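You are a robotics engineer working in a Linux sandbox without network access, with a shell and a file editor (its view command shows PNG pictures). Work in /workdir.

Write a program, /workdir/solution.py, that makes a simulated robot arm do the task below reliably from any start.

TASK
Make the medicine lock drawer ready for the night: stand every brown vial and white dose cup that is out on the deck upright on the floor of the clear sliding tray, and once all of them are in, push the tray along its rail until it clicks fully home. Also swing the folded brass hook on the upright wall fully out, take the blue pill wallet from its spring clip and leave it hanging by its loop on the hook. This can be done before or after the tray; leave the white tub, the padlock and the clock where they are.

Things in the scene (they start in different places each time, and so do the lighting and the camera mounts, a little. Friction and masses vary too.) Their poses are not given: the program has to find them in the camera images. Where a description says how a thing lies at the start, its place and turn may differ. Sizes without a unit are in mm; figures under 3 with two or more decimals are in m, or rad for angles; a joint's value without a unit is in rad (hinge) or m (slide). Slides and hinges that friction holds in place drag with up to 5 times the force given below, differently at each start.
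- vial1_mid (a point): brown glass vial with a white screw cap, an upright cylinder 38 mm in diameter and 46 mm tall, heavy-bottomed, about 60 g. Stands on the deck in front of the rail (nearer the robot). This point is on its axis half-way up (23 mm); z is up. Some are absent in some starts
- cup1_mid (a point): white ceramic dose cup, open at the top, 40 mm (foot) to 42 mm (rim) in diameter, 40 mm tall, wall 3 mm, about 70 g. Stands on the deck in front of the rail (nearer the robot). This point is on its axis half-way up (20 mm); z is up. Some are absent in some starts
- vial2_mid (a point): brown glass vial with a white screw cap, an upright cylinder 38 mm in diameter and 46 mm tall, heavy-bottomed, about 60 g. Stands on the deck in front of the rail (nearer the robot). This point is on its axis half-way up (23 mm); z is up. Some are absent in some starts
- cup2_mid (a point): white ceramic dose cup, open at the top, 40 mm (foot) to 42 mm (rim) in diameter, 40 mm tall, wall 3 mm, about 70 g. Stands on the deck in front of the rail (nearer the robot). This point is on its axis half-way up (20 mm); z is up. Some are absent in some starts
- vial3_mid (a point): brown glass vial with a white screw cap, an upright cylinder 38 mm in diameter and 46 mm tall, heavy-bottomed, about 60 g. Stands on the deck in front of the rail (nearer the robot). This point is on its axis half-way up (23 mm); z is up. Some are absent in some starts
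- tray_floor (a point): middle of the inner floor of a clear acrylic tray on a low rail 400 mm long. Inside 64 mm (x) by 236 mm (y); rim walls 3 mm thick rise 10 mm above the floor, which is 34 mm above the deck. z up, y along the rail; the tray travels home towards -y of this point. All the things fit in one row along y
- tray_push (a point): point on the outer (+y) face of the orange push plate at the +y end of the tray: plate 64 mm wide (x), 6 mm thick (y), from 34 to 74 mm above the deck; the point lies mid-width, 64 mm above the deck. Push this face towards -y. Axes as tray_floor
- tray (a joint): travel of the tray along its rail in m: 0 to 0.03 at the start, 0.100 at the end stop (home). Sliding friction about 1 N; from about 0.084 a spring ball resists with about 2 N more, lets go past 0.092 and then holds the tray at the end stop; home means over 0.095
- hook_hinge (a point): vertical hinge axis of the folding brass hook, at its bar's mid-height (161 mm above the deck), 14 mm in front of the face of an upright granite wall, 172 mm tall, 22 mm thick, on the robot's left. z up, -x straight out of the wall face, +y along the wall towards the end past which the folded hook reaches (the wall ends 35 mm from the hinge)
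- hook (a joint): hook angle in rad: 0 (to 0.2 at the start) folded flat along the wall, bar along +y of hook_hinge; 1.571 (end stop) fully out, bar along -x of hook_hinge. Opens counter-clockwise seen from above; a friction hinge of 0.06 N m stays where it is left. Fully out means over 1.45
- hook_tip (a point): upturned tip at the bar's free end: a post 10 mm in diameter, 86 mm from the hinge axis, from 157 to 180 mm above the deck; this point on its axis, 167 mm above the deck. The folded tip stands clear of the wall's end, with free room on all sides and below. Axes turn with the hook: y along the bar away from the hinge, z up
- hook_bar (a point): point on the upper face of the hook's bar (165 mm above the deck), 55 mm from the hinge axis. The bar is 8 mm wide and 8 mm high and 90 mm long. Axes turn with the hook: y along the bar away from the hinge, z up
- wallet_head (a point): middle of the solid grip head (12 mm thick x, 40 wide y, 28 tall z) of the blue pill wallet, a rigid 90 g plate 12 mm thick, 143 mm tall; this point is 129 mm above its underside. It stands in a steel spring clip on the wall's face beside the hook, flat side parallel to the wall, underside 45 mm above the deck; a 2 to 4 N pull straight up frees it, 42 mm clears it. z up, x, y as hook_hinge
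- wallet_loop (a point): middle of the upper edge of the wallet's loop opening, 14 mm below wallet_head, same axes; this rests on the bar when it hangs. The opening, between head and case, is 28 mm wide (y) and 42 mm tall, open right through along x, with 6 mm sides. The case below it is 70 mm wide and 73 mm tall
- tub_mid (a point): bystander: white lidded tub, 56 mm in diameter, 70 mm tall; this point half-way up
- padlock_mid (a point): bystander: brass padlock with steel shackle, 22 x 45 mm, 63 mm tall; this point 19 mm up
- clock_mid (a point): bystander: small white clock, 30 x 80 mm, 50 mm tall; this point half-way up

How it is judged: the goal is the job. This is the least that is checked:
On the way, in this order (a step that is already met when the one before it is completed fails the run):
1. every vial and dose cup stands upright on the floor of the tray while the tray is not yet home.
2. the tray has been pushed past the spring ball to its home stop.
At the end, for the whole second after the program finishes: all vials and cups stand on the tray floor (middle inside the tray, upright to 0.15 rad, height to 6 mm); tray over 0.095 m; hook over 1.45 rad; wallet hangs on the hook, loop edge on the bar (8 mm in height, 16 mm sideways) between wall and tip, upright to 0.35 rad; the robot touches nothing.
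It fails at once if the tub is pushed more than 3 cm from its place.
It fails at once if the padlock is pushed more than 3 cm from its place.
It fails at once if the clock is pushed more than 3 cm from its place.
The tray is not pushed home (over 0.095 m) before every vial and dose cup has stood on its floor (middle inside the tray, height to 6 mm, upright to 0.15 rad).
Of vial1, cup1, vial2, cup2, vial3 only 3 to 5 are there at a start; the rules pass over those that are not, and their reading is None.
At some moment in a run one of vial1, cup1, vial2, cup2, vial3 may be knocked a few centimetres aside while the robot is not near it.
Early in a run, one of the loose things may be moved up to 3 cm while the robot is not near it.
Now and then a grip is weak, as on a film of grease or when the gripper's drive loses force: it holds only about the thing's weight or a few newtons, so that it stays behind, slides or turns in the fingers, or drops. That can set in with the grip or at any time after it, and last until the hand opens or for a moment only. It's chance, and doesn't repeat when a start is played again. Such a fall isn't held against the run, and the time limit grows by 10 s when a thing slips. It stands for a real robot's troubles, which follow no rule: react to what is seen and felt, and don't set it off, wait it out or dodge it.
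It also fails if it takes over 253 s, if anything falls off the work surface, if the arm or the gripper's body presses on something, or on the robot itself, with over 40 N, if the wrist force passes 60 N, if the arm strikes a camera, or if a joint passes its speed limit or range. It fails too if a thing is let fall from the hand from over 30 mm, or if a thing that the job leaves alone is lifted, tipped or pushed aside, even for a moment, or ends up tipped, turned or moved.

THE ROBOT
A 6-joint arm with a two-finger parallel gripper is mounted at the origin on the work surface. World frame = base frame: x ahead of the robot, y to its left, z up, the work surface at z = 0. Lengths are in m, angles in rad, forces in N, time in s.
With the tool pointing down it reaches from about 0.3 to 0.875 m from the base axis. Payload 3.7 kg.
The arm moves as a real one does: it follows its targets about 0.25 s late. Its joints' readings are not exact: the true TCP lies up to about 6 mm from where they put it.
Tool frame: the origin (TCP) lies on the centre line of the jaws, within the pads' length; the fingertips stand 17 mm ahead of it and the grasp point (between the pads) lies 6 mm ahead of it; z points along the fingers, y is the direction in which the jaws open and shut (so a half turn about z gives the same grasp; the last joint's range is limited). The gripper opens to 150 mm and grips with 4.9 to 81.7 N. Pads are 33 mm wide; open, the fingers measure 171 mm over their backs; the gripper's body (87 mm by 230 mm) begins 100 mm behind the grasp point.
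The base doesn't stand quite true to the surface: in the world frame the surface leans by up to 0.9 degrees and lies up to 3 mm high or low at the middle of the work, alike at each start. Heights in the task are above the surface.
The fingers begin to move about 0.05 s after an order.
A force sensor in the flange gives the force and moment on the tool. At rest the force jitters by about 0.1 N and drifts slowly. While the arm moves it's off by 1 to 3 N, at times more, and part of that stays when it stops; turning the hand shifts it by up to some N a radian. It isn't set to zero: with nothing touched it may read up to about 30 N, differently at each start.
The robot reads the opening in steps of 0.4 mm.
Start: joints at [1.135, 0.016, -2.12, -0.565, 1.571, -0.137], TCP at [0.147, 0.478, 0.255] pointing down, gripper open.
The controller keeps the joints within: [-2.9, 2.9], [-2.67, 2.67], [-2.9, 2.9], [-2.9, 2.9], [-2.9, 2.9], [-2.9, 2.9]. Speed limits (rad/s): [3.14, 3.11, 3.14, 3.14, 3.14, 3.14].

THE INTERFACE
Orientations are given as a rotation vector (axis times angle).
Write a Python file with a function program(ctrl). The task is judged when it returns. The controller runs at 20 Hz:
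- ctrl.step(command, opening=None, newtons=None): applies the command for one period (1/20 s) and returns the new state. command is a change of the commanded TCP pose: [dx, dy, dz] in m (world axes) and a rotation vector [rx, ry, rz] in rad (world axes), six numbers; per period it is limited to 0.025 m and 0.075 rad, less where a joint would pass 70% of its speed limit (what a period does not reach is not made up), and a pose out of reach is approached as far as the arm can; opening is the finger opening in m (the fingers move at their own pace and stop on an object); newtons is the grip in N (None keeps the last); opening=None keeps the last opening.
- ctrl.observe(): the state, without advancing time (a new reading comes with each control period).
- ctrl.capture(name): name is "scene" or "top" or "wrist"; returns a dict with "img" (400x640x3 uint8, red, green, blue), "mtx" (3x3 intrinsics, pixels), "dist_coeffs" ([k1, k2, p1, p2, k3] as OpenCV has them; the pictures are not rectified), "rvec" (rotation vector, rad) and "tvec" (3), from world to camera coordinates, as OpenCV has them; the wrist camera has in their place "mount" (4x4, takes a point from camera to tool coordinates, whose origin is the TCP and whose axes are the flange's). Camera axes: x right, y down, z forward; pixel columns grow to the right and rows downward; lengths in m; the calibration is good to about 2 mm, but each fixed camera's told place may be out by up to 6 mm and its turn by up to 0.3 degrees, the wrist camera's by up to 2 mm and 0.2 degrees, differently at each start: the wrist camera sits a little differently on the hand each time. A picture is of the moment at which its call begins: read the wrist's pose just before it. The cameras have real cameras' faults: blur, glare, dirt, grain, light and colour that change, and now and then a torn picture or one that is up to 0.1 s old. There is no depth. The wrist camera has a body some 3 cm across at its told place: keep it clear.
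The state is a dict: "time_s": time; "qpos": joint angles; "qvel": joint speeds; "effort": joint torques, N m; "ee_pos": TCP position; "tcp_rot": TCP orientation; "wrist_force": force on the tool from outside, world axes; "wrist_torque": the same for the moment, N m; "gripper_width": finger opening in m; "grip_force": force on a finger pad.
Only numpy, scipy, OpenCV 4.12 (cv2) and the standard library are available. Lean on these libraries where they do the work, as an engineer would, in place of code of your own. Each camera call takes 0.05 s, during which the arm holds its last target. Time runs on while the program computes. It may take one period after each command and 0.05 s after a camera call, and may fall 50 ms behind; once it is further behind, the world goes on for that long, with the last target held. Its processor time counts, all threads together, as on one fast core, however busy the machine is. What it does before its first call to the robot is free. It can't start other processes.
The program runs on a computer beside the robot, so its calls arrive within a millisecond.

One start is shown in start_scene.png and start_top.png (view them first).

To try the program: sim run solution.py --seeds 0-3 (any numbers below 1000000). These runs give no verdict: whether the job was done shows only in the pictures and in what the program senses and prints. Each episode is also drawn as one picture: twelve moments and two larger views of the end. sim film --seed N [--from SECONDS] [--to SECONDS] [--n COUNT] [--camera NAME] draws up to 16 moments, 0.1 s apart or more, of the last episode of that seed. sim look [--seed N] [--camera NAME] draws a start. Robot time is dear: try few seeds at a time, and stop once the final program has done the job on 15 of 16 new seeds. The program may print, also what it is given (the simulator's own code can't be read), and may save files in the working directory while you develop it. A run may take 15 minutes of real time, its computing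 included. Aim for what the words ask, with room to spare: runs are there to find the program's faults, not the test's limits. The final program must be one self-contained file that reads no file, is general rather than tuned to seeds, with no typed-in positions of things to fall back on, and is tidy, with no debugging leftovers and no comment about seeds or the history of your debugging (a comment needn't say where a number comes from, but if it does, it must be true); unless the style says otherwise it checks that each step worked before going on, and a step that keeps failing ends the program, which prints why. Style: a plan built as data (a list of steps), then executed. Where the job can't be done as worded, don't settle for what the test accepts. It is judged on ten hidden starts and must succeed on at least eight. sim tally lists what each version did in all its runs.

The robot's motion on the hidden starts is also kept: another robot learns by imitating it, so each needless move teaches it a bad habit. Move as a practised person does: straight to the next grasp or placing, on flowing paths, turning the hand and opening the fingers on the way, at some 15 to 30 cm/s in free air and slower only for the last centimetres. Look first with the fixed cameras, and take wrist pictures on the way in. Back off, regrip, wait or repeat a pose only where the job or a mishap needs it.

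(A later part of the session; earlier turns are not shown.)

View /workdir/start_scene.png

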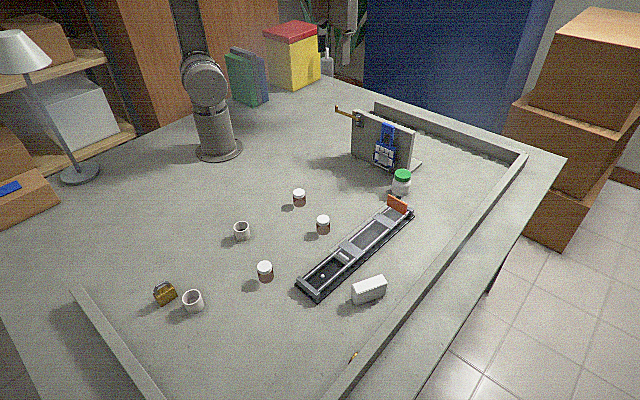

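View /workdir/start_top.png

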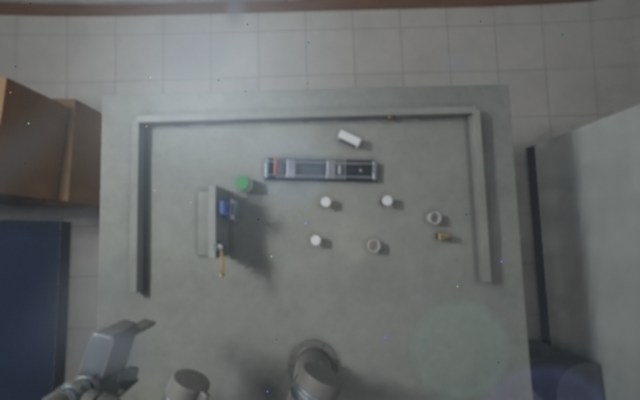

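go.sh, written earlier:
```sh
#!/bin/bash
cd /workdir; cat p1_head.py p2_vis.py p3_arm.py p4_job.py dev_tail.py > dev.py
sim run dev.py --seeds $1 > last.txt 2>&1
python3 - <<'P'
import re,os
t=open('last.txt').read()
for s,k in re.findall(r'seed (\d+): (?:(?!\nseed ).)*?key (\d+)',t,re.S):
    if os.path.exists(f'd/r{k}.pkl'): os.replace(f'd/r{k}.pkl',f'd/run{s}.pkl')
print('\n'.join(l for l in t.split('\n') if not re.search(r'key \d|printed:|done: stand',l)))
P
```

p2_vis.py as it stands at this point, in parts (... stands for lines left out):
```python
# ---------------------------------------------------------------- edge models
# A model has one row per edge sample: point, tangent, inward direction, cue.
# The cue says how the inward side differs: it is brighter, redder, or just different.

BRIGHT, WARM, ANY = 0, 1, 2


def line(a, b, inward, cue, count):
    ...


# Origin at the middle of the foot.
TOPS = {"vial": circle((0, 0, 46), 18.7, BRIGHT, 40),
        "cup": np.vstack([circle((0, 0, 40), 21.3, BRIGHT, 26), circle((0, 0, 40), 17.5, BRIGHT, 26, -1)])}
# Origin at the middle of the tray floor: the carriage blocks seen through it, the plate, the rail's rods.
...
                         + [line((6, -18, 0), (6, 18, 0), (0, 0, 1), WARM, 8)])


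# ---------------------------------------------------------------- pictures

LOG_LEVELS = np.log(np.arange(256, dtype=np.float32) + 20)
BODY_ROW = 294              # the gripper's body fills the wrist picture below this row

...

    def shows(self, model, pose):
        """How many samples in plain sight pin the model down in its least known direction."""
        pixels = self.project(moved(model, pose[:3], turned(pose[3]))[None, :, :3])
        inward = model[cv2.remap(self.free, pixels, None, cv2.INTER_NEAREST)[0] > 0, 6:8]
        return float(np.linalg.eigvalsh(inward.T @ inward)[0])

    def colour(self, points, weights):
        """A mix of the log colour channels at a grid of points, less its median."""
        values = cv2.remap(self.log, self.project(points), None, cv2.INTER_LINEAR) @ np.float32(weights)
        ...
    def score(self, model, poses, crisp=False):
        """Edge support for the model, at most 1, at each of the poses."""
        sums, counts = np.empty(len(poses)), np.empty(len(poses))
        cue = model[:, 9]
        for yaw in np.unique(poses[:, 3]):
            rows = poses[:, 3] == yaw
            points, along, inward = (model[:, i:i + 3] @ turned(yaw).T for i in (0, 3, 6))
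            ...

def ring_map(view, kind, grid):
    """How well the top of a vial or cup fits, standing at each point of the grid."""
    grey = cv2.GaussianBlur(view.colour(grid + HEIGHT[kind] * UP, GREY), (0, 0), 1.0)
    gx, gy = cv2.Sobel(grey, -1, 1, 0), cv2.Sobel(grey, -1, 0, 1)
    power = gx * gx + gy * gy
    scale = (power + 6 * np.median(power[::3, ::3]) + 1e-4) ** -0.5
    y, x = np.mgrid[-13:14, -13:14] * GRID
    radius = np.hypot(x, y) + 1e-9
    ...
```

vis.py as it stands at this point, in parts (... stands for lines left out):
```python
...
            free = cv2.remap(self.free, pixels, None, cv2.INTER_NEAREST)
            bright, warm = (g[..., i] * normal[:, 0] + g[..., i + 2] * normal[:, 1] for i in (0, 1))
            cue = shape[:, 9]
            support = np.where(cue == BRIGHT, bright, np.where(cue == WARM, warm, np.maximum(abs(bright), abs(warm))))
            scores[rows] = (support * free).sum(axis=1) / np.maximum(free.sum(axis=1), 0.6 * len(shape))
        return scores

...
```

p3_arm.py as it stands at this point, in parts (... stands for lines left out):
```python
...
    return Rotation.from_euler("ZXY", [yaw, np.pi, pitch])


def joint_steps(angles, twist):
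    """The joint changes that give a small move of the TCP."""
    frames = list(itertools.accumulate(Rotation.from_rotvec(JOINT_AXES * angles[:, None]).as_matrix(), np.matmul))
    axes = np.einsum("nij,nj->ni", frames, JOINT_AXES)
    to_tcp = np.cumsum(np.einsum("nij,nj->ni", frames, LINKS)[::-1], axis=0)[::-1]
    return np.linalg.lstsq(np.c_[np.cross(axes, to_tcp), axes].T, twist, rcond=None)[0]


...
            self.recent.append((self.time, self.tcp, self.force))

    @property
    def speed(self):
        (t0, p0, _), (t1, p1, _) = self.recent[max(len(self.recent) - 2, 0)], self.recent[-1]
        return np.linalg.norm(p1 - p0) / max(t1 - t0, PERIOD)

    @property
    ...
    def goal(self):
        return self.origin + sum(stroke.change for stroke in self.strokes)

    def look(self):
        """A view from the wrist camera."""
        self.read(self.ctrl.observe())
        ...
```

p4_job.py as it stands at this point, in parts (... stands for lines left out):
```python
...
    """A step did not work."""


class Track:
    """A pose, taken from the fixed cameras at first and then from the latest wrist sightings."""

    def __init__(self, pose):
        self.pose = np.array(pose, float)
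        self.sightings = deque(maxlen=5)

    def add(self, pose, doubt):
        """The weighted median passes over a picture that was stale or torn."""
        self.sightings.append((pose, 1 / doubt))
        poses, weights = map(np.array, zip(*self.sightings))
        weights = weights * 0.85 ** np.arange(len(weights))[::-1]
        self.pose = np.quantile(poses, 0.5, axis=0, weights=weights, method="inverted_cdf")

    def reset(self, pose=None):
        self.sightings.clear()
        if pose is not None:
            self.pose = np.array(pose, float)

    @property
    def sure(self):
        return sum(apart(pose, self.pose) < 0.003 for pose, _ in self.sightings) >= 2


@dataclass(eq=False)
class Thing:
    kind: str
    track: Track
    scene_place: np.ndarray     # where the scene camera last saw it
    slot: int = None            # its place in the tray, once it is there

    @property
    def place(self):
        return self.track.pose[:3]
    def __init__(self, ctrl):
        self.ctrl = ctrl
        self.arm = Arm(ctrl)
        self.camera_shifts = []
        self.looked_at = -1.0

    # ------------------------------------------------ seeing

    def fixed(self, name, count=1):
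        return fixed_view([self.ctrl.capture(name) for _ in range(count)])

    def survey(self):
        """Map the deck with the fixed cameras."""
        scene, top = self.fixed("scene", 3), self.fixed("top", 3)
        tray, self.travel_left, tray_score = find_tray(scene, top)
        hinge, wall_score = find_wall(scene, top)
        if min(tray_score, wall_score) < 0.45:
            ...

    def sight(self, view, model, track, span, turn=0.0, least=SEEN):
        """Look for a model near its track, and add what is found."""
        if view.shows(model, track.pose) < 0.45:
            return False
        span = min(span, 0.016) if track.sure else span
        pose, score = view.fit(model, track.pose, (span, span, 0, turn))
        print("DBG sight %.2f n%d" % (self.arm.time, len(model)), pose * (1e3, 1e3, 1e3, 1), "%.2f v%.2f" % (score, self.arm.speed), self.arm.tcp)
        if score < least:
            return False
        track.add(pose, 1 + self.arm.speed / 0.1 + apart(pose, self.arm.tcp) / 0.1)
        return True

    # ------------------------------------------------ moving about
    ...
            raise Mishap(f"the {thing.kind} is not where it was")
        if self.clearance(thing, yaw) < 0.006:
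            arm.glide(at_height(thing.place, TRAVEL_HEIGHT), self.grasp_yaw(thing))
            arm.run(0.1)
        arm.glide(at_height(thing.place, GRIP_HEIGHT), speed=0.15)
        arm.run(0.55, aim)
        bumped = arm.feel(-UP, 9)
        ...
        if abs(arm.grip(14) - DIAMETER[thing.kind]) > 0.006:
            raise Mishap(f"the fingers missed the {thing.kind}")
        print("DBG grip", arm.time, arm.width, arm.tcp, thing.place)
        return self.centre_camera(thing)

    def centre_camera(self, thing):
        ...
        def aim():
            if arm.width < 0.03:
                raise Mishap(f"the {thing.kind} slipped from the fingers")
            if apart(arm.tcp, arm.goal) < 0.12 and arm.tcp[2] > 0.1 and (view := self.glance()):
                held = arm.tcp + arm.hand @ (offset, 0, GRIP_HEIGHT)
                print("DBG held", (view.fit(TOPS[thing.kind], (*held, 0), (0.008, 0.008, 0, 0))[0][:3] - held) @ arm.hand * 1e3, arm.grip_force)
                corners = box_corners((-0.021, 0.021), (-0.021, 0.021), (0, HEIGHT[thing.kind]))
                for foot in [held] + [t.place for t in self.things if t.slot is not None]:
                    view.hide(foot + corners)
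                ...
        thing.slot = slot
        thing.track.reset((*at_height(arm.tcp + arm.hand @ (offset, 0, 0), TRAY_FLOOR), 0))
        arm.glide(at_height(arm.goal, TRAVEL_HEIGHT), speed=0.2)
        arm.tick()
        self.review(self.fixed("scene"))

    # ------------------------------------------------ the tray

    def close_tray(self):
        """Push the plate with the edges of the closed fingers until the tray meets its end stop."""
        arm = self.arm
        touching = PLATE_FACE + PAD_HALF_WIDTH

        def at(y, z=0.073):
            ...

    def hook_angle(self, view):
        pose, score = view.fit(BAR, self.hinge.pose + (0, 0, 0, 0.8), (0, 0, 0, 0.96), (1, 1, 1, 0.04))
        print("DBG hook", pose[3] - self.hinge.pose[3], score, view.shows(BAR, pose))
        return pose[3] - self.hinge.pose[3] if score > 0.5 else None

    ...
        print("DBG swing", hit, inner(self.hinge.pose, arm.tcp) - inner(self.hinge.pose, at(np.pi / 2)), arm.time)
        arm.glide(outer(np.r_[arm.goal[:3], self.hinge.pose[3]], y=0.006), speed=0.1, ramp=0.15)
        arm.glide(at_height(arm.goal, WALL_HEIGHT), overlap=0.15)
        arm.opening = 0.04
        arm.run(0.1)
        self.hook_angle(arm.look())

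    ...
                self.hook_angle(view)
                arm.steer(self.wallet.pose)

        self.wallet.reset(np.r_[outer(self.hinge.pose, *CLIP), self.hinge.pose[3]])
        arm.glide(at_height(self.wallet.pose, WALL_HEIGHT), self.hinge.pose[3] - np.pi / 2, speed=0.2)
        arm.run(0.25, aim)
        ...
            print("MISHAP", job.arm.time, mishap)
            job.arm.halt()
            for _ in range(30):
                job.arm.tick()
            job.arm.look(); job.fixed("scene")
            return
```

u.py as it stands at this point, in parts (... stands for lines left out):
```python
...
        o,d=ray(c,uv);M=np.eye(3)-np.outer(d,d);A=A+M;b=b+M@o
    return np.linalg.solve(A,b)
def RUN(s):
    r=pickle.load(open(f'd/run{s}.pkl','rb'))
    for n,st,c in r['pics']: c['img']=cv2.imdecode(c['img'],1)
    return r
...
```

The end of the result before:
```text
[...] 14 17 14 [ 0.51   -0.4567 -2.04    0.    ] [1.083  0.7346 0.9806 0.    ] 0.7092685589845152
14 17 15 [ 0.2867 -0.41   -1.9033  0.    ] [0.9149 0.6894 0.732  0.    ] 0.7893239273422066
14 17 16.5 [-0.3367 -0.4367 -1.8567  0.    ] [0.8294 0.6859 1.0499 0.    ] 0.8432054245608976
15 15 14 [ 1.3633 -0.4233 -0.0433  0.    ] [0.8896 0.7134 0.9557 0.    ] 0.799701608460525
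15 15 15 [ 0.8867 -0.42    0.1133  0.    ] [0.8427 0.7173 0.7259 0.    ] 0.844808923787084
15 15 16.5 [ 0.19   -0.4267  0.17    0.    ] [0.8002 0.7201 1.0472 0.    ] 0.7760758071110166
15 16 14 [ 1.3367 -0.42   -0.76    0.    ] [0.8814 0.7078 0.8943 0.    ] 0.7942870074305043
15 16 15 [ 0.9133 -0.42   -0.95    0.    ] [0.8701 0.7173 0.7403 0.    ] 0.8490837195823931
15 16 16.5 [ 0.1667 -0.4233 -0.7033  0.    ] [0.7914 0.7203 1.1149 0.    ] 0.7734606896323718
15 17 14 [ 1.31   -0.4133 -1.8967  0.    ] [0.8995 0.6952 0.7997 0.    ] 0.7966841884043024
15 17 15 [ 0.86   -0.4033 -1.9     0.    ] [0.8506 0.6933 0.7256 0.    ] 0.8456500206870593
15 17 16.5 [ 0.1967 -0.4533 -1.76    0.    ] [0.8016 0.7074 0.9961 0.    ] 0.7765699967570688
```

```bash
cd /workdir; python3 - <<'E'
s=open('p2_vis.py').read()
s=s.replace('''# The cue says how the inward side differs: it is brighter, redder, or just different.

BRIGHT, WARM, ANY = 0, 1, 2
''','''# The cue says how the inward side differs: brighter, redder, different, or brighter unless shaded.

BRIGHT, WARM, ANY, PALE = range(4)
''').replace('circle((0, 0, 46), 18.7, BRIGHT, 40)','circle((0, 0, 46), 18.7, PALE, 40)')
s=s.replace('''            support = np.where(cue == BRIGHT, bright, np.where(cue == WARM, warm, np.maximum(abs(bright), abs(warm))))
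''','''            either = np.maximum(abs(bright), abs(warm))
            support = np.choose(cue, [bright, warm, either, np.maximum(bright, 0.7 * either)])
''').replace('cue = model[:, 9]\n','cue = model[:, 9].astype(int)\n')
s=s.replace('''

# ---------------------------------------------------------------- pictures''','''

def finger_outline(opening):
    """The outline of both fingertips as the wrist camera sees it, in the tool frame."""
    edges = []
    for s in (-1, 1):
        y = s * opening / 2 / MM
        edges += [line((-12, y, 15), (12, y, 15), (0, 0, 1), BRIGHT, 10),
                  line((-14, y, -12), (-14, y, 14), (-1, 0, 0), BRIGHT, 10),
                  line((16, y + 10.5 * s, 4), (16, y + 10.5 * s, 15), (0, s, 0), ANY, 5),
                  line((16, y + 4 * s, 15), (16, y + 9 * s, 15), (0, 0, 1), ANY, 4)]
    return np.vstack(edges)


# ---------------------------------------------------------------- pictures''')
s=s.replace('''    def colour(self, points, weights):''','''    def sees(self, points):
        """Whether each point of a grid is in plain sight."""
        return cv2.remap(self.free, self.project(points), None, cv2.INTER_NEAREST) > 0

    def colour(self, points, weights):''').replace('''        pixels = self.project(moved(model, pose[:3], turned(pose[3]))[None, :, :3])
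        inward = model[cv2.remap(self.free, pixels, None, cv2.INTER_NEAREST)[0] > 0, 6:8]
''','''        inward = model[self.sees(moved(model, pose[:3], turned(pose[3]))[None, :, :3])[0], 6:8]
''')
s=s.replace('''    grey = cv2.GaussianBlur(view.colour(grid + HEIGHT[kind] * UP, GREY), (0, 0), 1.0)
''','''    tops = grid + HEIGHT[kind] * UP
    grey = cv2.GaussianBlur(view.colour(tops, GREY), (0, 0), 1.0)
''').replace("scale = (power + 6 * np.median(power[::3, ::3]) + 1e-4) ** -0.5","scale = view.sees(tops) * (power + 6 * np.median(power[::3, ::3]) + 1e-4) ** -0.5")
open('p2_vis.py','w').write(s)

s=open('p3_arm.py').read()
s=s.replace('''def joint_steps(angles, twist):
    """The joint changes that give a small move of the TCP."""
    frames = list(itertools.accumulate(Rotation.from_rotvec(JOINT_AXES * angles[:, None]).as_matrix(), np.matmul))
    axes = np.einsum("nij,nj->ni", frames, JOINT_AXES)
    to_tcp = np.cumsum(np.einsum("nij,nj->ni", frames, LINKS)[::-1], axis=0)[::-1]
''','''def skeleton(angles):
    """The axes of the joints and the links that follow them."""
    frames = list(itertools.accumulate(Rotation.from_rotvec(JOINT_AXES * angles[:, None]).as_matrix(), np.matmul))
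    return np.einsum("nij,nj->ni", frames, JOINT_AXES), np.einsum("nij,nj->ni", frames, LINKS)


def joint_steps(angles, twist):
    """The joint changes that give a small move of the TCP."""
    axes, links = skeleton(angles)
    to_tcp = np.cumsum(links[::-1], axis=0)[::-1]
''')
s=s.replace('''    def speed(self):''','''    def velocity(self):''').replace('return np.linalg.norm(p1 - p0) / max','return (p1 - p0) / max')
s=s.replace('''    def look(self):''','''    def calibrate_camera(self):
        """Find from the fingertips how the wrist camera really sits on the hand."""
        shot = self.ctrl.capture("wrist")
        view = View(shot, shot["mount"][:3, :3], shot["mount"][:3, 3])
        pose, score = view.fit(finger_outline(self.width), BASE, (0.003, 0.003, 0.003, 0), (MM, MM, MM, 1))
        if score > 0.75:
            self.camera_shift = -np.clip(pose[:3], -0.0025, 0.0025)

    def hide_in(self, view):
        """Mask the robot out of a fixed camera's view."""
        joints = np.cumsum(skeleton(self.angles)[1], axis=0)[:4]
        padding = box_corners(*[(-0.065, 0.065)] * 3)
        for a, b in zip(joints, joints[1:]):
            view.hide(np.vstack([a + padding, b + padding]))
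        reach = self.width / 2 + 0.035
        for part in (box_corners((-0.05, 0.09), (-0.06, 0.06), (-0.3, -0.15)),
                     box_corners((-0.05, 0.05), (-0.122, 0.122), (-0.19, -0.085)),
                     box_corners((-0.024, 0.024), (-reach, reach), (-0.09, FINGERTIP))):
            view.hide(self.tcp + part @ self.hand.T)

    def look(self):''')
open('p3_arm.py','w').write(s)

s=open('p4_job.py').read()
a=s.index('class Track:');b=s.index('@dataclass(eq=False)')
s=s[:a]+'''class Track:
    """A pose, taken from the fixed cameras at first and then sharpened by wrist sightings."""

    def __init__(self, pose):
        self.reset(pose)

    def reset(self, pose=None):
        self.pose = np.array(self.pose if pose is None else pose, float)
        self.prior = (self.pose.copy(), np.eye(2) / 0.01 ** 2)
        self.sightings = deque(maxlen=8)
        self.sure = False

    def add(self, pose, blur, drift):
        """Take in a sighting. A stale picture shifts it by up to `drift`, so it counts less in that direction."""
        spread = blur ** 2 * np.eye(2) + np.outer(drift, drift) * 0.4 ** 2
        self.sightings.append((pose - np.r_[0.12 * drift, 0, 0], np.linalg.inv(spread)))
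        poses, weights = map(np.array, zip(self.prior, *self.sightings))
        places = poses[:, :2]

        def misfits(place):
            return np.einsum("ni,nij,nj->n", places - place, weights, places - place)

        place = min(places[::-1], key=lambda p: np.log1p(misfits(p) / 4).sum())
        for _ in range(3):
            trust = 1 / (1 + misfits(place) / 4)
            trusted = weights * trust[:, None, None]
            place = np.linalg.solve(trusted.sum(axis=0), np.einsum("nij,nj->i", trusted, places))
        self.pose = np.r_[place, pose[2], np.median(poses[:, 3] if len(poses) % 2 else poses[1:, 3])]
        self.sure = np.sum(trust[1:] > 0.4) >= 2 and np.linalg.eigvalsh(trusted.sum(axis=0))[0] > 0.0035 ** -2


'''+s[b:]
s=s.replace('''        return fixed_view([self.ctrl.capture(name) for _ in range(count)])''','''        view = fixed_view([self.ctrl.capture(name) for _ in range(count)])
        self.arm.hide_in(view)
        return view''')
s=s.replace('''        self.camera_shifts = []\n''','').replace('''        scene, top = self.fixed("scene", 3), self.fixed("top", 3)
''','''        self.arm.calibrate_camera()
        scene, top = (fixed_view([self.ctrl.capture(name) for _ in range(3)]) for name in ("scene", "top"))
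''')
s=s.replace('if view.shows(model, track.pose) < 0.45:','if view.shows(model, track.pose) < 7:')
s=s.replace('"%.2f v%.2f" % (score, self.arm.speed)','"%.2f v%.2f" % (score, np.linalg.norm(self.arm.velocity)), track.pose[:2] * 1e3, track.sure')
s=s.replace('''        track.add(pose, 1 + self.arm.speed / 0.1 + apart(pose, self.arm.tcp) / 0.1)
''','''        sight_line, velocity = pose[:3] - view.eye, self.arm.velocity
        drift = 0.1 * (velocity - sight_line * velocity[2] / sight_line[2])[:2]
        track.add(pose, 0.001 + 0.01 * apart(pose, self.arm.tcp), drift)
''')
a=s.index('        return self.centre_camera(thing)');b=s.index('    def put(')
s=s[:a]+'''        return (thing.place - arm.tcp) @ arm.hand[:, 0]

'''+s[b:]
s=s.replace('''            if apart(arm.tcp, arm.goal) < 0.12 and arm.tcp[2] > 0.1 and (view := self.glance()):
                held = arm.tcp + arm.hand @ (offset, 0, GRIP_HEIGHT)
                print("DBG held", (view.fit(TOPS[thing.kind], (*held, 0), (0.008, 0.008, 0, 0))[0][:3] - held) @ arm.hand * 1e3, arm.grip_force)
''','''            if (arm.tcp[2] > 0.1 or arm.goal[2] > 0.1) and (view := self.glance()):
                held = arm.tcp + arm.hand @ (offset, 0, GRIP_HEIGHT + 0.002)
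                p, sc = view.fit(TOPS[thing.kind], (*held, 0), (0.012, 0.002, 0, 0))
                print("DBG held %.2f" % arm.time, (p[:3] - held) @ arm.hand * 1e3, "%.2f %.1f %.1f" % (sc, arm.grip_force, arm.width * 1e3), arm.tcp[2])
''').replace('''        arm.tick()
        self.review(self.fixed("scene"))
''','''        self.review(self.fixed("scene"))
        arm.run(0.1)
        print("DBG placed", arm.look().fit(TOPS[thing.kind], thing.track.pose, (0.012, 0.012, 0, 0)), thing.place)
''')
s=s.replace('''        arm.opening = 0.04
        arm.run(0.1)
''','''        arm.run(0.1)
''').replace('''        self.wallet.reset(np.r_''','''        arm.opening = 0.04
        self.wallet.reset(np.r_''').replace('view.shows(BAR, pose))','view.shows(BAR, pose))').replace('touching = PLATE_FACE + PAD_HALF_WIDTH','touching = PLATE_FACE + PAD_HALF_WIDTH + 0.002')
s=s.replace('''            job.arm.look(); job.fixed("scene")
''','''            job.arm.look(); job.fixed("scene"); job.arm.opening = OPEN
            job.arm.glide(at_height(job.arm.goal, 0.25)); job.arm.arrive(0.003); job.arm.look(); job.fixed("scene", 3); job.fixed("top", 3)
''')
open('p4_job.py','w').write(s)
E
cat > rep.py <<'E'
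from u import *
import sys
from scipy.ndimage import median_filter
for s in sys.argv[1:]:
    r=pickle.load(open(f'd/run{s}.pkl','rb')); print('== seed',s); h=[]
    for o in r['out']:
        if 'held' in o:
            w=o.replace('[',' ').replace(']',' ').split(); h.append('%.0f(%s%s)'%(float(w[3]),w[6][1:],'' if float(w[7])>12 else ' F'+w[7]))
        elif 'G put' in o or 'MISHAP' in o: print(' ',' '.join(h),'|',o); h=[]
        elif not any(k in o for k in ('sight','G hook','done','survey','G grip')): print(' ',o)
E
./go.sh 1,3,4,5,6,7,9,10 | grep -v "drawn"; python3 rep.py 1 3 4 5 6 7 9 10
```

```text
seed 1: ran (51.89 s, 0.94 s of it while the program computed)
  peaks (forces smoothed over 0.04 s; joint_speed as a share of its limit): {'wrist_N': 38.33, 'joint_speed': 0.37}
     37.1 s  done: push the tray home
     43.0 s  done: swing the hook out
     50.3 s  done: hang the wallet
seed 3: ran (52.52 s, 0.92 s of it while the program computed)
  peaks (forces smoothed over 0.04 s; joint_speed as a share of its limit): {'wrist_N': 33.55, 'joint_speed': 0.44}
     38.1 s  done: push the tray home
     43.6 s  done: swing the hook out
     51.0 s  done: hang the wallet
seed 4: ran (46.2 s, 1.15 s of it while the program computed)
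  peaks (forces smoothed over 0.04 s; joint_speed as a share of its limit): {'wrist_N': 26.35, 'joint_speed': 0.41}
     31.5 s  done: push the tray home
     37.5 s  done: swing the hook out
     44.7 s  done: hang the wallet
seed 5: ran (39.86 s, 0.86 s of it while the program computed)
  peaks (forces smoothed over 0.04 s; joint_speed as a share of its limit): {'wrist_N': 29.48, 'joint_speed': 0.41}
     25.0 s  done: push the tray home
     30.9 s  done: swing the hook out
     38.3 s  done: hang the wallet
seed 6: ran (52.73 s, 0.58 s of it while the program computed)
  peaks (forces smoothed over 0.04 s; joint_speed as a share of its limit): {'wrist_N': 30.06, 'joint_speed': 0.41}
     38.0 s  done: push the tray home
     43.7 s  done: swing the hook out
     51.1 s  done: hang the wallet
seed 7: ran (43.34 s, 0.44 s of it while the program computed)
  peaks (forces smoothed over 0.04 s; joint_speed as a share of its limit): {'wrist_N': 27.19, 'joint_speed': 0.42}
     28.7 s  done: push the tray home
     34.5 s  done: swing the hook out
     41.8 s  done: hang the wallet
seed 9: ran (39.06 s, 0.51 s of it while the program computed)
  peaks (forces smoothed over 0.04 s; joint_speed as a share of its limit): {'wrist_N': 31.73, 'joint_speed': 0.41}
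     24.9 s  done: push the tray home
     30.2 s  done: swing the hook out
     37.6 s  done: hang the wallet
seed 10: ran (21.52 s, 0.37 s of it while the program computed)
  peaks (forces smoothed over 0.04 s; joint_speed as a share of its limit): {'wrist_N': 7.32, 'joint_speed': 0.34}
    MISHAP 17.0917 the cup is not where it was
8 run

== seed 1
  0(.80) 0(.80) 0(.79) 0(.74) 0(.75) 0(.76) 0(.77) 0(.77) 0(.75) 0(.75) 0(.76) 0(.76) -0(.74) 0(.71) 0(.67) 0(.67) 0(.87) 0(.88) 0(.82) 0(.84) | DBG put 8.325 [ 0.001  -0.0911  0.0336] [-0.6015  0.4253  5.1934]
  DBG placed (array([ 0.7   , -0.2504,  0.034 ,  0.    ]), 0.8537505149841309) [ 0.7016 -0.2504  0.034 ]
  -0(.51) -0(.51) -0(.49) -1(.46) -1(.43) -1(.43) -1(.44) -1(.48) -1(.45) -0(.52) -0(.57) -1(.44) -1(.41) -0(.45) | DBG put 14.0667 [ 0.0006 -0.0456  0.0338] [-0.4073  0.0499  3.8042]
  DBG placed (array([ 0.7014, -0.2047,  0.034 ,  0.    ]), 0.5637104327862079) [ 0.7023 -0.2044  0.034 ]
  1(.85) 1(.85) 1(.84) 1(.84) 1(.81) 1(.79) 1(.79) 1(.76) 1(.77) 1(.80) 1(.73) 0(.74) 1(.75) 1(.70) | DBG put 19.9167 [0.0004 0.0009 0.0337] [-0.4302  0.0819  5.2703]
  DBG placed (array([ 0.7037, -0.1571,  0.034 ,  0.    ]), 0.8007699012756347) [ 0.7049 -0.1576  0.034 ]
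  0(.89) 0(.87) 0(.87) -0(.79) 0(.84) 0(.81) 0(.76) 0(.79) 0(.80) 0(.77) 0(.78) 0(.77) 0(.74) 0(.73) 0(.73) 0(.74) 0(.76) 0(.76) 0(.76) | DBG put 27.1667 [0.0003 0.0463 0.0335] [-1.3188  0.0948  4.9938]
  DBG placed (array([ 0.7052, -0.1115,  0.034 ,  0.    ]), 0.8369203567504883) [ 0.7067 -0.1115  0.034 ]
  -1(.41) -1(.42) -1(.45) -1(.42) -1(.37) -1(.35) -1(.31) -1(.32) -1(.31) -1(.41) -1(.37) -1(.38) -0(.45) | DBG put 32.8167 [0.0008 0.0931 0.0338] [-0.5634  0.5643  5.9189]
  DBG placed (array([ 0.7053, -0.0651,  0.034 ,  0.    ]), 0.6550786678607647) [ 0.7062 -0.0651  0.034 ]
  DBG tray [('cup', array([0.002, 0.094, 0.   ]), 0.8191015720367432), ('vial', array([ 0.006, -0.09 ,  0.   ]), 0.7600024342536926), ('vial', array([0.004, 0.046, 0.   ]), 0.7248357534408569), ('vial', array([0.004, 0.002, 0.   ]), 0.679394006729126), ('cup', array([ 0.004, -0.044,  0.   ]), 0.641373336315155)]
  DBG push True -0.0006044394060046587 37.0667
  DBG swing True [ 0.0006 -0.0003  0.0003] 42.4167
  DBG wallet 45.5167 0.012059 [-0.0084 -0.1211  0.0293] [-0.9498 -0.8686  0.6117]
  DBG hang True 0.0013602767157639695 49.3167
  DBG hung (array([0.4603, 0.2482, 0.193 , 1.8727]), 0.9311083687676324)
== seed 3
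  0(.88) 0(.88 F8.3) 0(.89 F7.5) 0(.87 F7.5) 0(.85 F7.5) 0(.86 F7.5) 0(.84 F7.5) 0(.84 F7.5) 0(.83 F7.5) 0(.85 F7.5) 0(.86 F7.5) 0(.86 F7.5) 0(.84 F7.5) 0(.90 F7.5) -0(.91 F7.5) 0(.93 F7.5) -0(.94 F7.5) 0(.92 F7.5) | DBG put 9.35 [ 0.0006 -0.0913  0.0315] [-0.1388  0.0306 -0.0116]
  DBG placed (array([ 0.6658, -0.1114,  0.034 ,  0.    ]), 0.883755111694336) [ 0.6641 -0.1109  0.034 ]
  0(.94) 0(.93) 0(.94) 0(.90) 0(.87) 0(.87) 0(.87) 0(.85) 0(.87) 0(.87) 0(.86) 0(.87) 0(.89) 0(.89) 0(.90) 0(.88) 0(.89) 0(.88) | DBG put 16.7 [ 0.0001 -0.0454  0.0315] [ 0.0078 -0.0123  0.1759]
  DBG placed (array([ 0.6662, -0.065 ,  0.034 ,  0.    ]), 0.814478874206543) [ 0.6643 -0.065   0.034 ]
  -0(.52) -0(.52) -0(.52) -0(.52) -1(.59) -1(.53) -1(.52) -1(.55) -1(.55) -1(.52) -1(.57) -1(.60) -0(.62) -1(.56) -1(.55) -1(.57) | DBG put 23.05 [0.0006 0.0008 0.0337] [-0.9956  0.0731  6.17  ]
  DBG placed (array([ 0.6669, -0.0192,  0.034 ,  0.    ]), 0.9162338696993314) [ 0.6661 -0.0192  0.034 ]
  -0(.87) -0(.83) -0(.86) -0(.85) -0(.84) -0(.84) -0(.74) -0(.70) -0(.70) -1(.57) -0(.64) 1(.49) 1(.51) -0(.56) | DBG put 28.9 [0.0003 0.0482 0.0337] [-0.8724  0.2606  6.1073]
  DBG placed (array([0.6675, 0.0253, 0.034 , 0.    ]), 0.8730783462524414) [0.6667 0.0285 0.034 ]
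  0(.88) 1(.90) 0(.88) 0(.86) 0(.85) 0(.84) 0(.81) 0(.79) 0(.78) 0(.87) 0(.86) 0(.87) | DBG put 33.7667 [0.0004 0.0931 0.0337] [-1.4434 -0.3575  6.5763]
  DBG placed (array([0.6656, 0.0742, 0.034 , 0.    ]), 0.8101872444152832) [0.6662 0.0737 0.034 ]
  DBG tray [('vial', array([-0.012, -0.074,  0.   ]), 0.7779144644737244), ('vial', array([ 0.   , -0.036,  0.   ]), 0.7713175415992737), ('vial', array([0.   , 0.092, 0.   ]), 0.5654642581939697)]
  DBG push True -0.00033590231671747767 38.1167
  DBG swing True [-0.0002 -0.0013  0.0003] 43.0667
  DBG wallet 46.1667 0.012059 [-0.0078 -0.1215  0.0293] [-0.9727 -1.4329  1.2099]
  DBG hang True 0.0013900691292705603 49.9667
  DBG hung (array([0.4902, 0.2322, 0.193 , 1.7088]), 0.9105205535888672)
== seed 4
  1(.54) 1(.53) 1(.54) 1(.36) 1(.30) 1(.21) 1(.24) 1(.23) 1(.22) 1(.24) 1(.25) 1(.23) 1(.39) -0(.39) 1(.48) 0(.47) 0(.34) | DBG put 8.425 [ 0.0005 -0.0907  0.0336] [-1.5374  0.252   5.6462]
  DBG placed (array([ 0.7007, -0.1816,  0.034 ,  0.    ]), 0.569371223449707) [ 0.7027 -0.1823  0.034 ]
  0(.80) 0(.80) 0(.80) 0(.80) 0(.78) 0(.75) 1(.75) 1(.75) 1(.74) 1(.74) 0(.75) 0(.72) 0(.72) 0(.71) 0(.70) 0(.62) 0(.59) 1(.73) 0(.72) | DBG put 15.6833 [ 0.001  -0.0453  0.0334] [-0.1959  0.172   1.8905]
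  DBG placed (array([ 0.7038, -0.1362,  0.034 ,  0.    ]), 0.6355310440063476) [ 0.7042 -0.1365  0.034 ]
  1(.49) 1(.50) 1(.47) 1(.41) 1(.29) 3(.18) 0(.20) 4(.20) 1(.16) 1(.32) 0(.46) 0(.45) 0(.49) 0(.47) | DBG put 21.5333 [0.0005 0.0469 0.0338] [-1.3002 -0.0027  5.9296]
  DBG placed (array([ 0.7052, -0.043 ,  0.034 ,  0.    ]), 0.5870624322157639) [ 0.7064 -0.0435  0.034 ]
  1(.83) 1(.84) 1(.74) 1(.77) 1(.78) 1(.75) 1(.76) 1(.75) 1(.72) 1(.67) 1(.64) 4(.64) 2(.78) 1(.80) | DBG put 27.3833 [0.0005 0.093  0.0336] [-0.8344  0.1416  5.5149]
  DBG placed (array([0.7044, 0.0038, 0.034 , 0.    ]), 0.628536605834961) [0.7053 0.0027 0.034 ]
  DBG tray [('vial', array([-0.006,  0.098,  0.   ]), 0.8838655352592468), ('vial', array([-0.004, -0.04 ,  0.   ]), 0.8824588060379028), ('cup', array([-0.006,  0.054,  0.   ]), 0.7942788600921631), ('cup', array([-0.004, -0.086,  0.   ]), 0.7276871800422668)]
  DBG push True 0.0011921869883826097 31.4833
  DBG swing True [ 0.0011 -0.0006  0.0007] 36.9833
  DBG wallet 40.0833 0.012059 [-0.0089 -0.1211  0.0293] [-1.4265 -0.6717  1.6492]
  DBG hang True 0.005021151520576528 43.6833
  DBG hung (array([0.3991, 0.3001, 0.193 , 1.5187]), 0.9277608659532335)
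== seed 5
  0(.98) 0(.98) 0(.98) 0(.96) 0(.94) 0(.94) 0(.93) 0(.94) 0(.92) 0(.94) 0(.92) 0(.93) 0(.91) 0(.90) 0(.91) 0(.91) 0(.87) 0(.92) 0(.94) 0(.90) 0(.90) 0(.90) 0(.92) | DBG put 8.5333 [ 0.001  -0.0913  0.0336] [-0.7943  0.4503  4.9379]
  DBG placed (array([ 0.6944, -0.2512,  0.034 ,  0.    ]), 0.915484619140625) [ 0.6928 -0.2508  0.034 ]
  -0(.86) -0(.86) -0(.85) -0(.83) -0(.82) -0(.81) -0(.81) -0(.79) -0(.76) -0(.70) -0(.71) -0(.71) -0(.71) -0(.66) | DBG put 14.55 [0.0003 0.0006 0.0337] [-0.8598  0.3132  5.9951]
  DBG placed (array([ 0.694, -0.159,  0.034,  0.   ]), 0.9489556826077975) [ 0.694  -0.1587  0.034 ]
  -0(.88) -0(.88) -0(.88) -0(.84) -0(.82) -0(.83) -0(.81) -0(.80) -0(.77) -0(.74) -0(.73) -0(.71) -0(.71) -0(.71) -0(.72) | DBG put 20.9 [0.0004 0.093  0.0336] [-1.2629  0.3178  5.6183]
  DBG placed (array([ 0.6956, -0.0667,  0.034 ,  0.    ]), 0.9681876255915716) [ 0.6953 -0.0667  0.034 ]
  DBG tray [('cup', array([-0.002,  0.094,  0.   ]), 0.6325405836105347), ('vial', array([ 0.002, -0.09 ,  0.   ]), 0.5402863025665283), ('cup', array([0.   , 0.002, 0.   ]), 0.5380809903144836)]
  DBG push True 0.00015421952968516783 25.0
  DBG swing True [0.0011 0.0006 0.0007] 30.4
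  DBG wallet 33.5 0.012059 [-0.0087 -0.1205  0.0293] [-0.9229 -0.9055  1.2338]
  DBG hang True 0.0013847147958159778 37.3
  DBG hung (array([0.4304, 0.2745, 0.193 , 1.6055]), 0.9266215430365669)
== seed 6
  0(.75) 0(.79) 0(.67) 0(.69) 0(.72) 0(.74) 0(.76) 0(.69) 0(.74) 0(.74) 0(.74) 0(.72) 0(.69) 0(.64) 0(.75) 0(.70) 0(.66) -2(.65) 1(.78) -0(.66) 0(.77) 0(.75) 0(.73) | DBG put 8.2417 [ 0.0009 -0.0915  0.0337] [-0.4354  0.6545  4.7732]
  DBG placed (array([ 0.6602, -0.3245,  0.034 ,  0.    ]), 0.7431704521179199) [ 0.66   -0.3245  0.034 ]
  3(.61) 3(.57) 4(.60) 4(.56) 4(.43) 3(.39) 4(.33) 4(.19) 3(.20) 4(.20) 1(.20) 2(.25) 0(.30) 1(.34) 1(.35) -0(.36) 0(.31) | DBG put 14.9417 [ 0.001  -0.0451  0.0336] [-1.2528  0.8539  5.6586]
  DBG placed (array([ 0.6628, -0.2775,  0.034 ,  0.    ]), 0.5770339965820312) [ 0.6653 -0.278   0.034 ]
  1(.57) 1(.58) 0(.53) 0(.44) -0(.40) -0(.40) 0(.53) 0(.50) 0(.48) 1(.50) 0(.58) 0(.49) 0(.54) 1(.56) 1(.60) 1(.60) 1(.59) -1(.47) | DBG put 21.3917 [0.0003 0.002  0.0339] [-1.672   0.7904  6.5561]
  DBG placed (array([ 0.6678, -0.2305,  0.034 ,  0.    ]), 0.6826233497032752) [ 0.6695 -0.231   0.034 ]
  1(.77) 1(.73) 1(.73) 1(.78) 1(.77) 1(.76) 1(.77) 1(.76) 1(.73) 1(.74) 1(.73) 1(.70) 2(.70) 2(.73) 2(.76) | DBG put 27.5917 [0.0008 0.047  0.0361] [-1.2463  0.3495  9.8358]
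  DBG placed (array([ 0.6764, -0.1855,  0.034 ,  0.    ]), 0.6461399078369141) [ 0.6752 -0.1858  0.034 ]
  0(.70) 0(.69) 0(.69) 0(.73) 0(.76) 0(.72) 0(.71) 0(.75) 0(.75) 0(.72) 0(.72) 0(.70) 0(.70) 1(.71) 1(.66) | DBG put 33.9417 [0.0005 0.0933 0.0336] [-0.4836  0.2375  5.501 ]
  DBG placed (array([ 0.6801, -0.1437,  0.034 ,  0.    ]), 0.7133654117584228) [ 0.6798 -0.14    0.034 ]
  DBG tray [('vial', array([0.002, 0.096, 0.   ]), 0.8183318376541138), ('vial', array([ 0.004, -0.074,  0.   ]), 0.794407844543457), ('vial', array([0.002, 0.052, 0.   ]), 0.7771867513656616), ('cup', array([0.  , 0.01, 0.  ]), 0.6766399145126343), ('cup', array([ 0.002, -0.032,  0.   ]), 0.6659736633300781)]
  DBG push True 0.00021245512181693182 37.9917
  DBG swing True [ 0.0003 -0.0003  0.0004] 43.1917
  DBG wallet 46.2917 0.012059 [-0.0088 -0.1205  0.0293] [-0.9872 -0.7387  0.9073]
  DBG hang True 0.0014021567211335573 50.0917
  DBG hung (array([0.4885, 0.1426, 0.193 , 1.6432]), 0.9316539764404297)
== seed 7
  0(.79) 0(.79) 0(.77) 0(.74) 1(.76) 1(.78) -2(.82) 0(.79) -3(.74) 1(.75) 0(.75) 0(.73) 0(.80) 0(.84) 0(.85) 0(.82) | DBG put 7.7583 [ 0.0006 -0.091   0.0337] [-1.0643  0.4746  6.3983]
  DBG placed (array([ 0.6173, -0.2604,  0.034 ,  0.    ]), 0.8155629158020019) [ 0.6156 -0.2584  0.034 ]
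  -0(.62) -0(.61) -1(.60) -1(.56) -1(.49) -0(.61) -0(.54) -1(.39) -1(.36) -1(.35) -1(.27) -1(.34) -0(.60) -1(.47) -1(.35) -1(.34) | DBG put 14.0083 [ 0.0009 -0.0452  0.0336] [-1.7292  1.2759  6.239 ]
  DBG placed (array([ 0.6203, -0.213 ,  0.034 ,  0.    ]), 0.5747048671428974) [ 0.6186 -0.213   0.034 ]
  -0(.54) -0(.54) -0(.54) -0(.48) -1(.31) -1(.31) 0(.34) -0(.33) -0(.41) -0(.39) -0(.44) -0(.47) -0(.44) | DBG put 19.0583 [0.0007 0.047  0.0337] [-1.7956  0.7281  7.3074]
  DBG placed (array([ 0.6244, -0.1206,  0.034 ,  0.    ]), 0.5352872701791617) [ 0.6232 -0.1206  0.034 ]
  0(.78) 0(.78) 1(.78) 0(.76) 1(.76) 1(.75) 3(.66) 2(.72) 3(.76) 2(.71) 2(.78) 3(.73) -1(.70) | DBG put 24.4583 [0.0011 0.0926 0.0398] [-5.8243  0.7767 25.6362]
  DBG placed (array([ 0.6292, -0.0752,  0.034 ,  0.    ]), 0.6835626602172852) [ 0.6252 -0.0749  0.034 ]
  DBG tray [('vial', array([ 0.002, -0.088,  0.   ]), 0.8180817365646362), ('vial', array([0.002, 0.096, 0.   ]), 0.7698781490325928), ('cup', array([0.   , 0.052, 0.   ]), 0.7145677208900452), ('cup', array([ 0.  , -0.04,  0.  ]), 0.6673195362091064)]
  DBG push True -0.000590240896508297 28.7083
  DBG swing True [ 0.0009 -0.0006  0.0006] 33.9083
  DBG wallet 37.0083 0.012059 [-0.009  -0.1205  0.0293] [-1.2573 -1.2324  1.8061]
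  DBG hang True 0.0013957956663742943 40.8083
  DBG hung (array([0.5184, 0.2625, 0.193 , 1.5504]), 0.8985996246337891)
== seed 9
  -0(.89) -0(.89) -0(.88) 0(.87) -0(.81) 0(.86) -0(.86) -0(.80) -0(.80) -0(.79) 0(.84) 0(.83) 0(.83) 0(.81) -0(.90) 0(.89) -0(.85) 0(.90) | DBG put 7.4583 [ 0.001  -0.0912  0.0336] [-0.4928  0.5887  5.5091]
  DBG placed (array([ 0.6983, -0.1583,  0.034 ,  0.    ]), 0.8772975921630859) [ 0.6963 -0.1579  0.034 ]
  -0(.94) 0(.94) 0(.94) 0(.92) 0(.91) 0(.91) 0(.91) 0(.87) 0(.88) 0(.85) 0(.84) 0(.87) 0(.84) -0(.78) -0(.85) 0(.82) -0(.83) | DBG put 14.0667 [0.0002 0.0011 0.0336] [-0.8289 -0.0095  4.6375]
  DBG placed (array([ 0.704, -0.066,  0.034,  0.   ]), 0.8427293777465821) [ 0.7057 -0.066   0.034 ]
  -0(.91) -0(.91) 0(.90) 0(.89) 0(.88) 0(.89) 0(.92) 0(.90) -0(.88) -0(.88) -0(.86) -0(.84) -0(.78) -0(.82) -0(.79) -0(.76) -0(.80) | DBG put 20.6167 [0.0004 0.0931 0.0335] [-0.956   0.0177  5.0581]
  DBG placed (array([0.7161, 0.0243, 0.034 , 0.    ]), 0.8532526016235351) [0.7148 0.026  0.034 ]
  DBG tray [('vial', array([-0.004,  0.098, -0.   ]), 0.8333667516708374), ('vial', array([-0.006,  0.004, -0.   ]), 0.6106796264648438)]
  DBG push True -0.0012254434187224938 24.9167
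  DBG swing True [0.0012 0.0005 0.0006] 29.6667
  DBG wallet 32.7667 0.012059 [-0.0085 -0.1206  0.0293] [-0.3272 -1.0045  0.8234]
  DBG hang True 0.0013886621561561563 36.5667
  DBG hung (array([0.5428, 0.208 , 0.193 , 1.8041]), 0.9497170978122287)
== seed 10
  1(.93) 1(.93) 0(.92) 0(.87) 0(.89) 1(.86) 1(.86) 1(.83) 1(.85) 0(.85) 0(.83) 0(.83) 0(.82) 0(.87) 0(.90) 0(.85) 0(.87) 0(.87) | DBG put 8.4417 [ 0.0009 -0.0916  0.0336] [-0.8004  0.5583  5.9873]
  DBG placed (array([ 0.6553, -0.2131,  0.034 ,  0.    ]), 0.8785676002502442) [ 0.6533 -0.2131  0.034 ]
  0(.91) 0(.91) 0(.91) 0(.79) 0(.83) 0(.81) 0(.83) 0(.79) 0(.79) -0(.77) -0(.84) 0(.80) 0(.72) 0(.71) 0(.76) | DBG put 14.2917 [ 0.0007 -0.0452  0.0338] [-0.794   0.6823  4.1263]
  DBG placed (array([ 0.6513, -0.1679,  0.034 ,  0.    ]), 0.7322354316711426) [ 0.6525 -0.1676  0.034 ]
   | MISHAP 17.0917 the cup is not where it was
```

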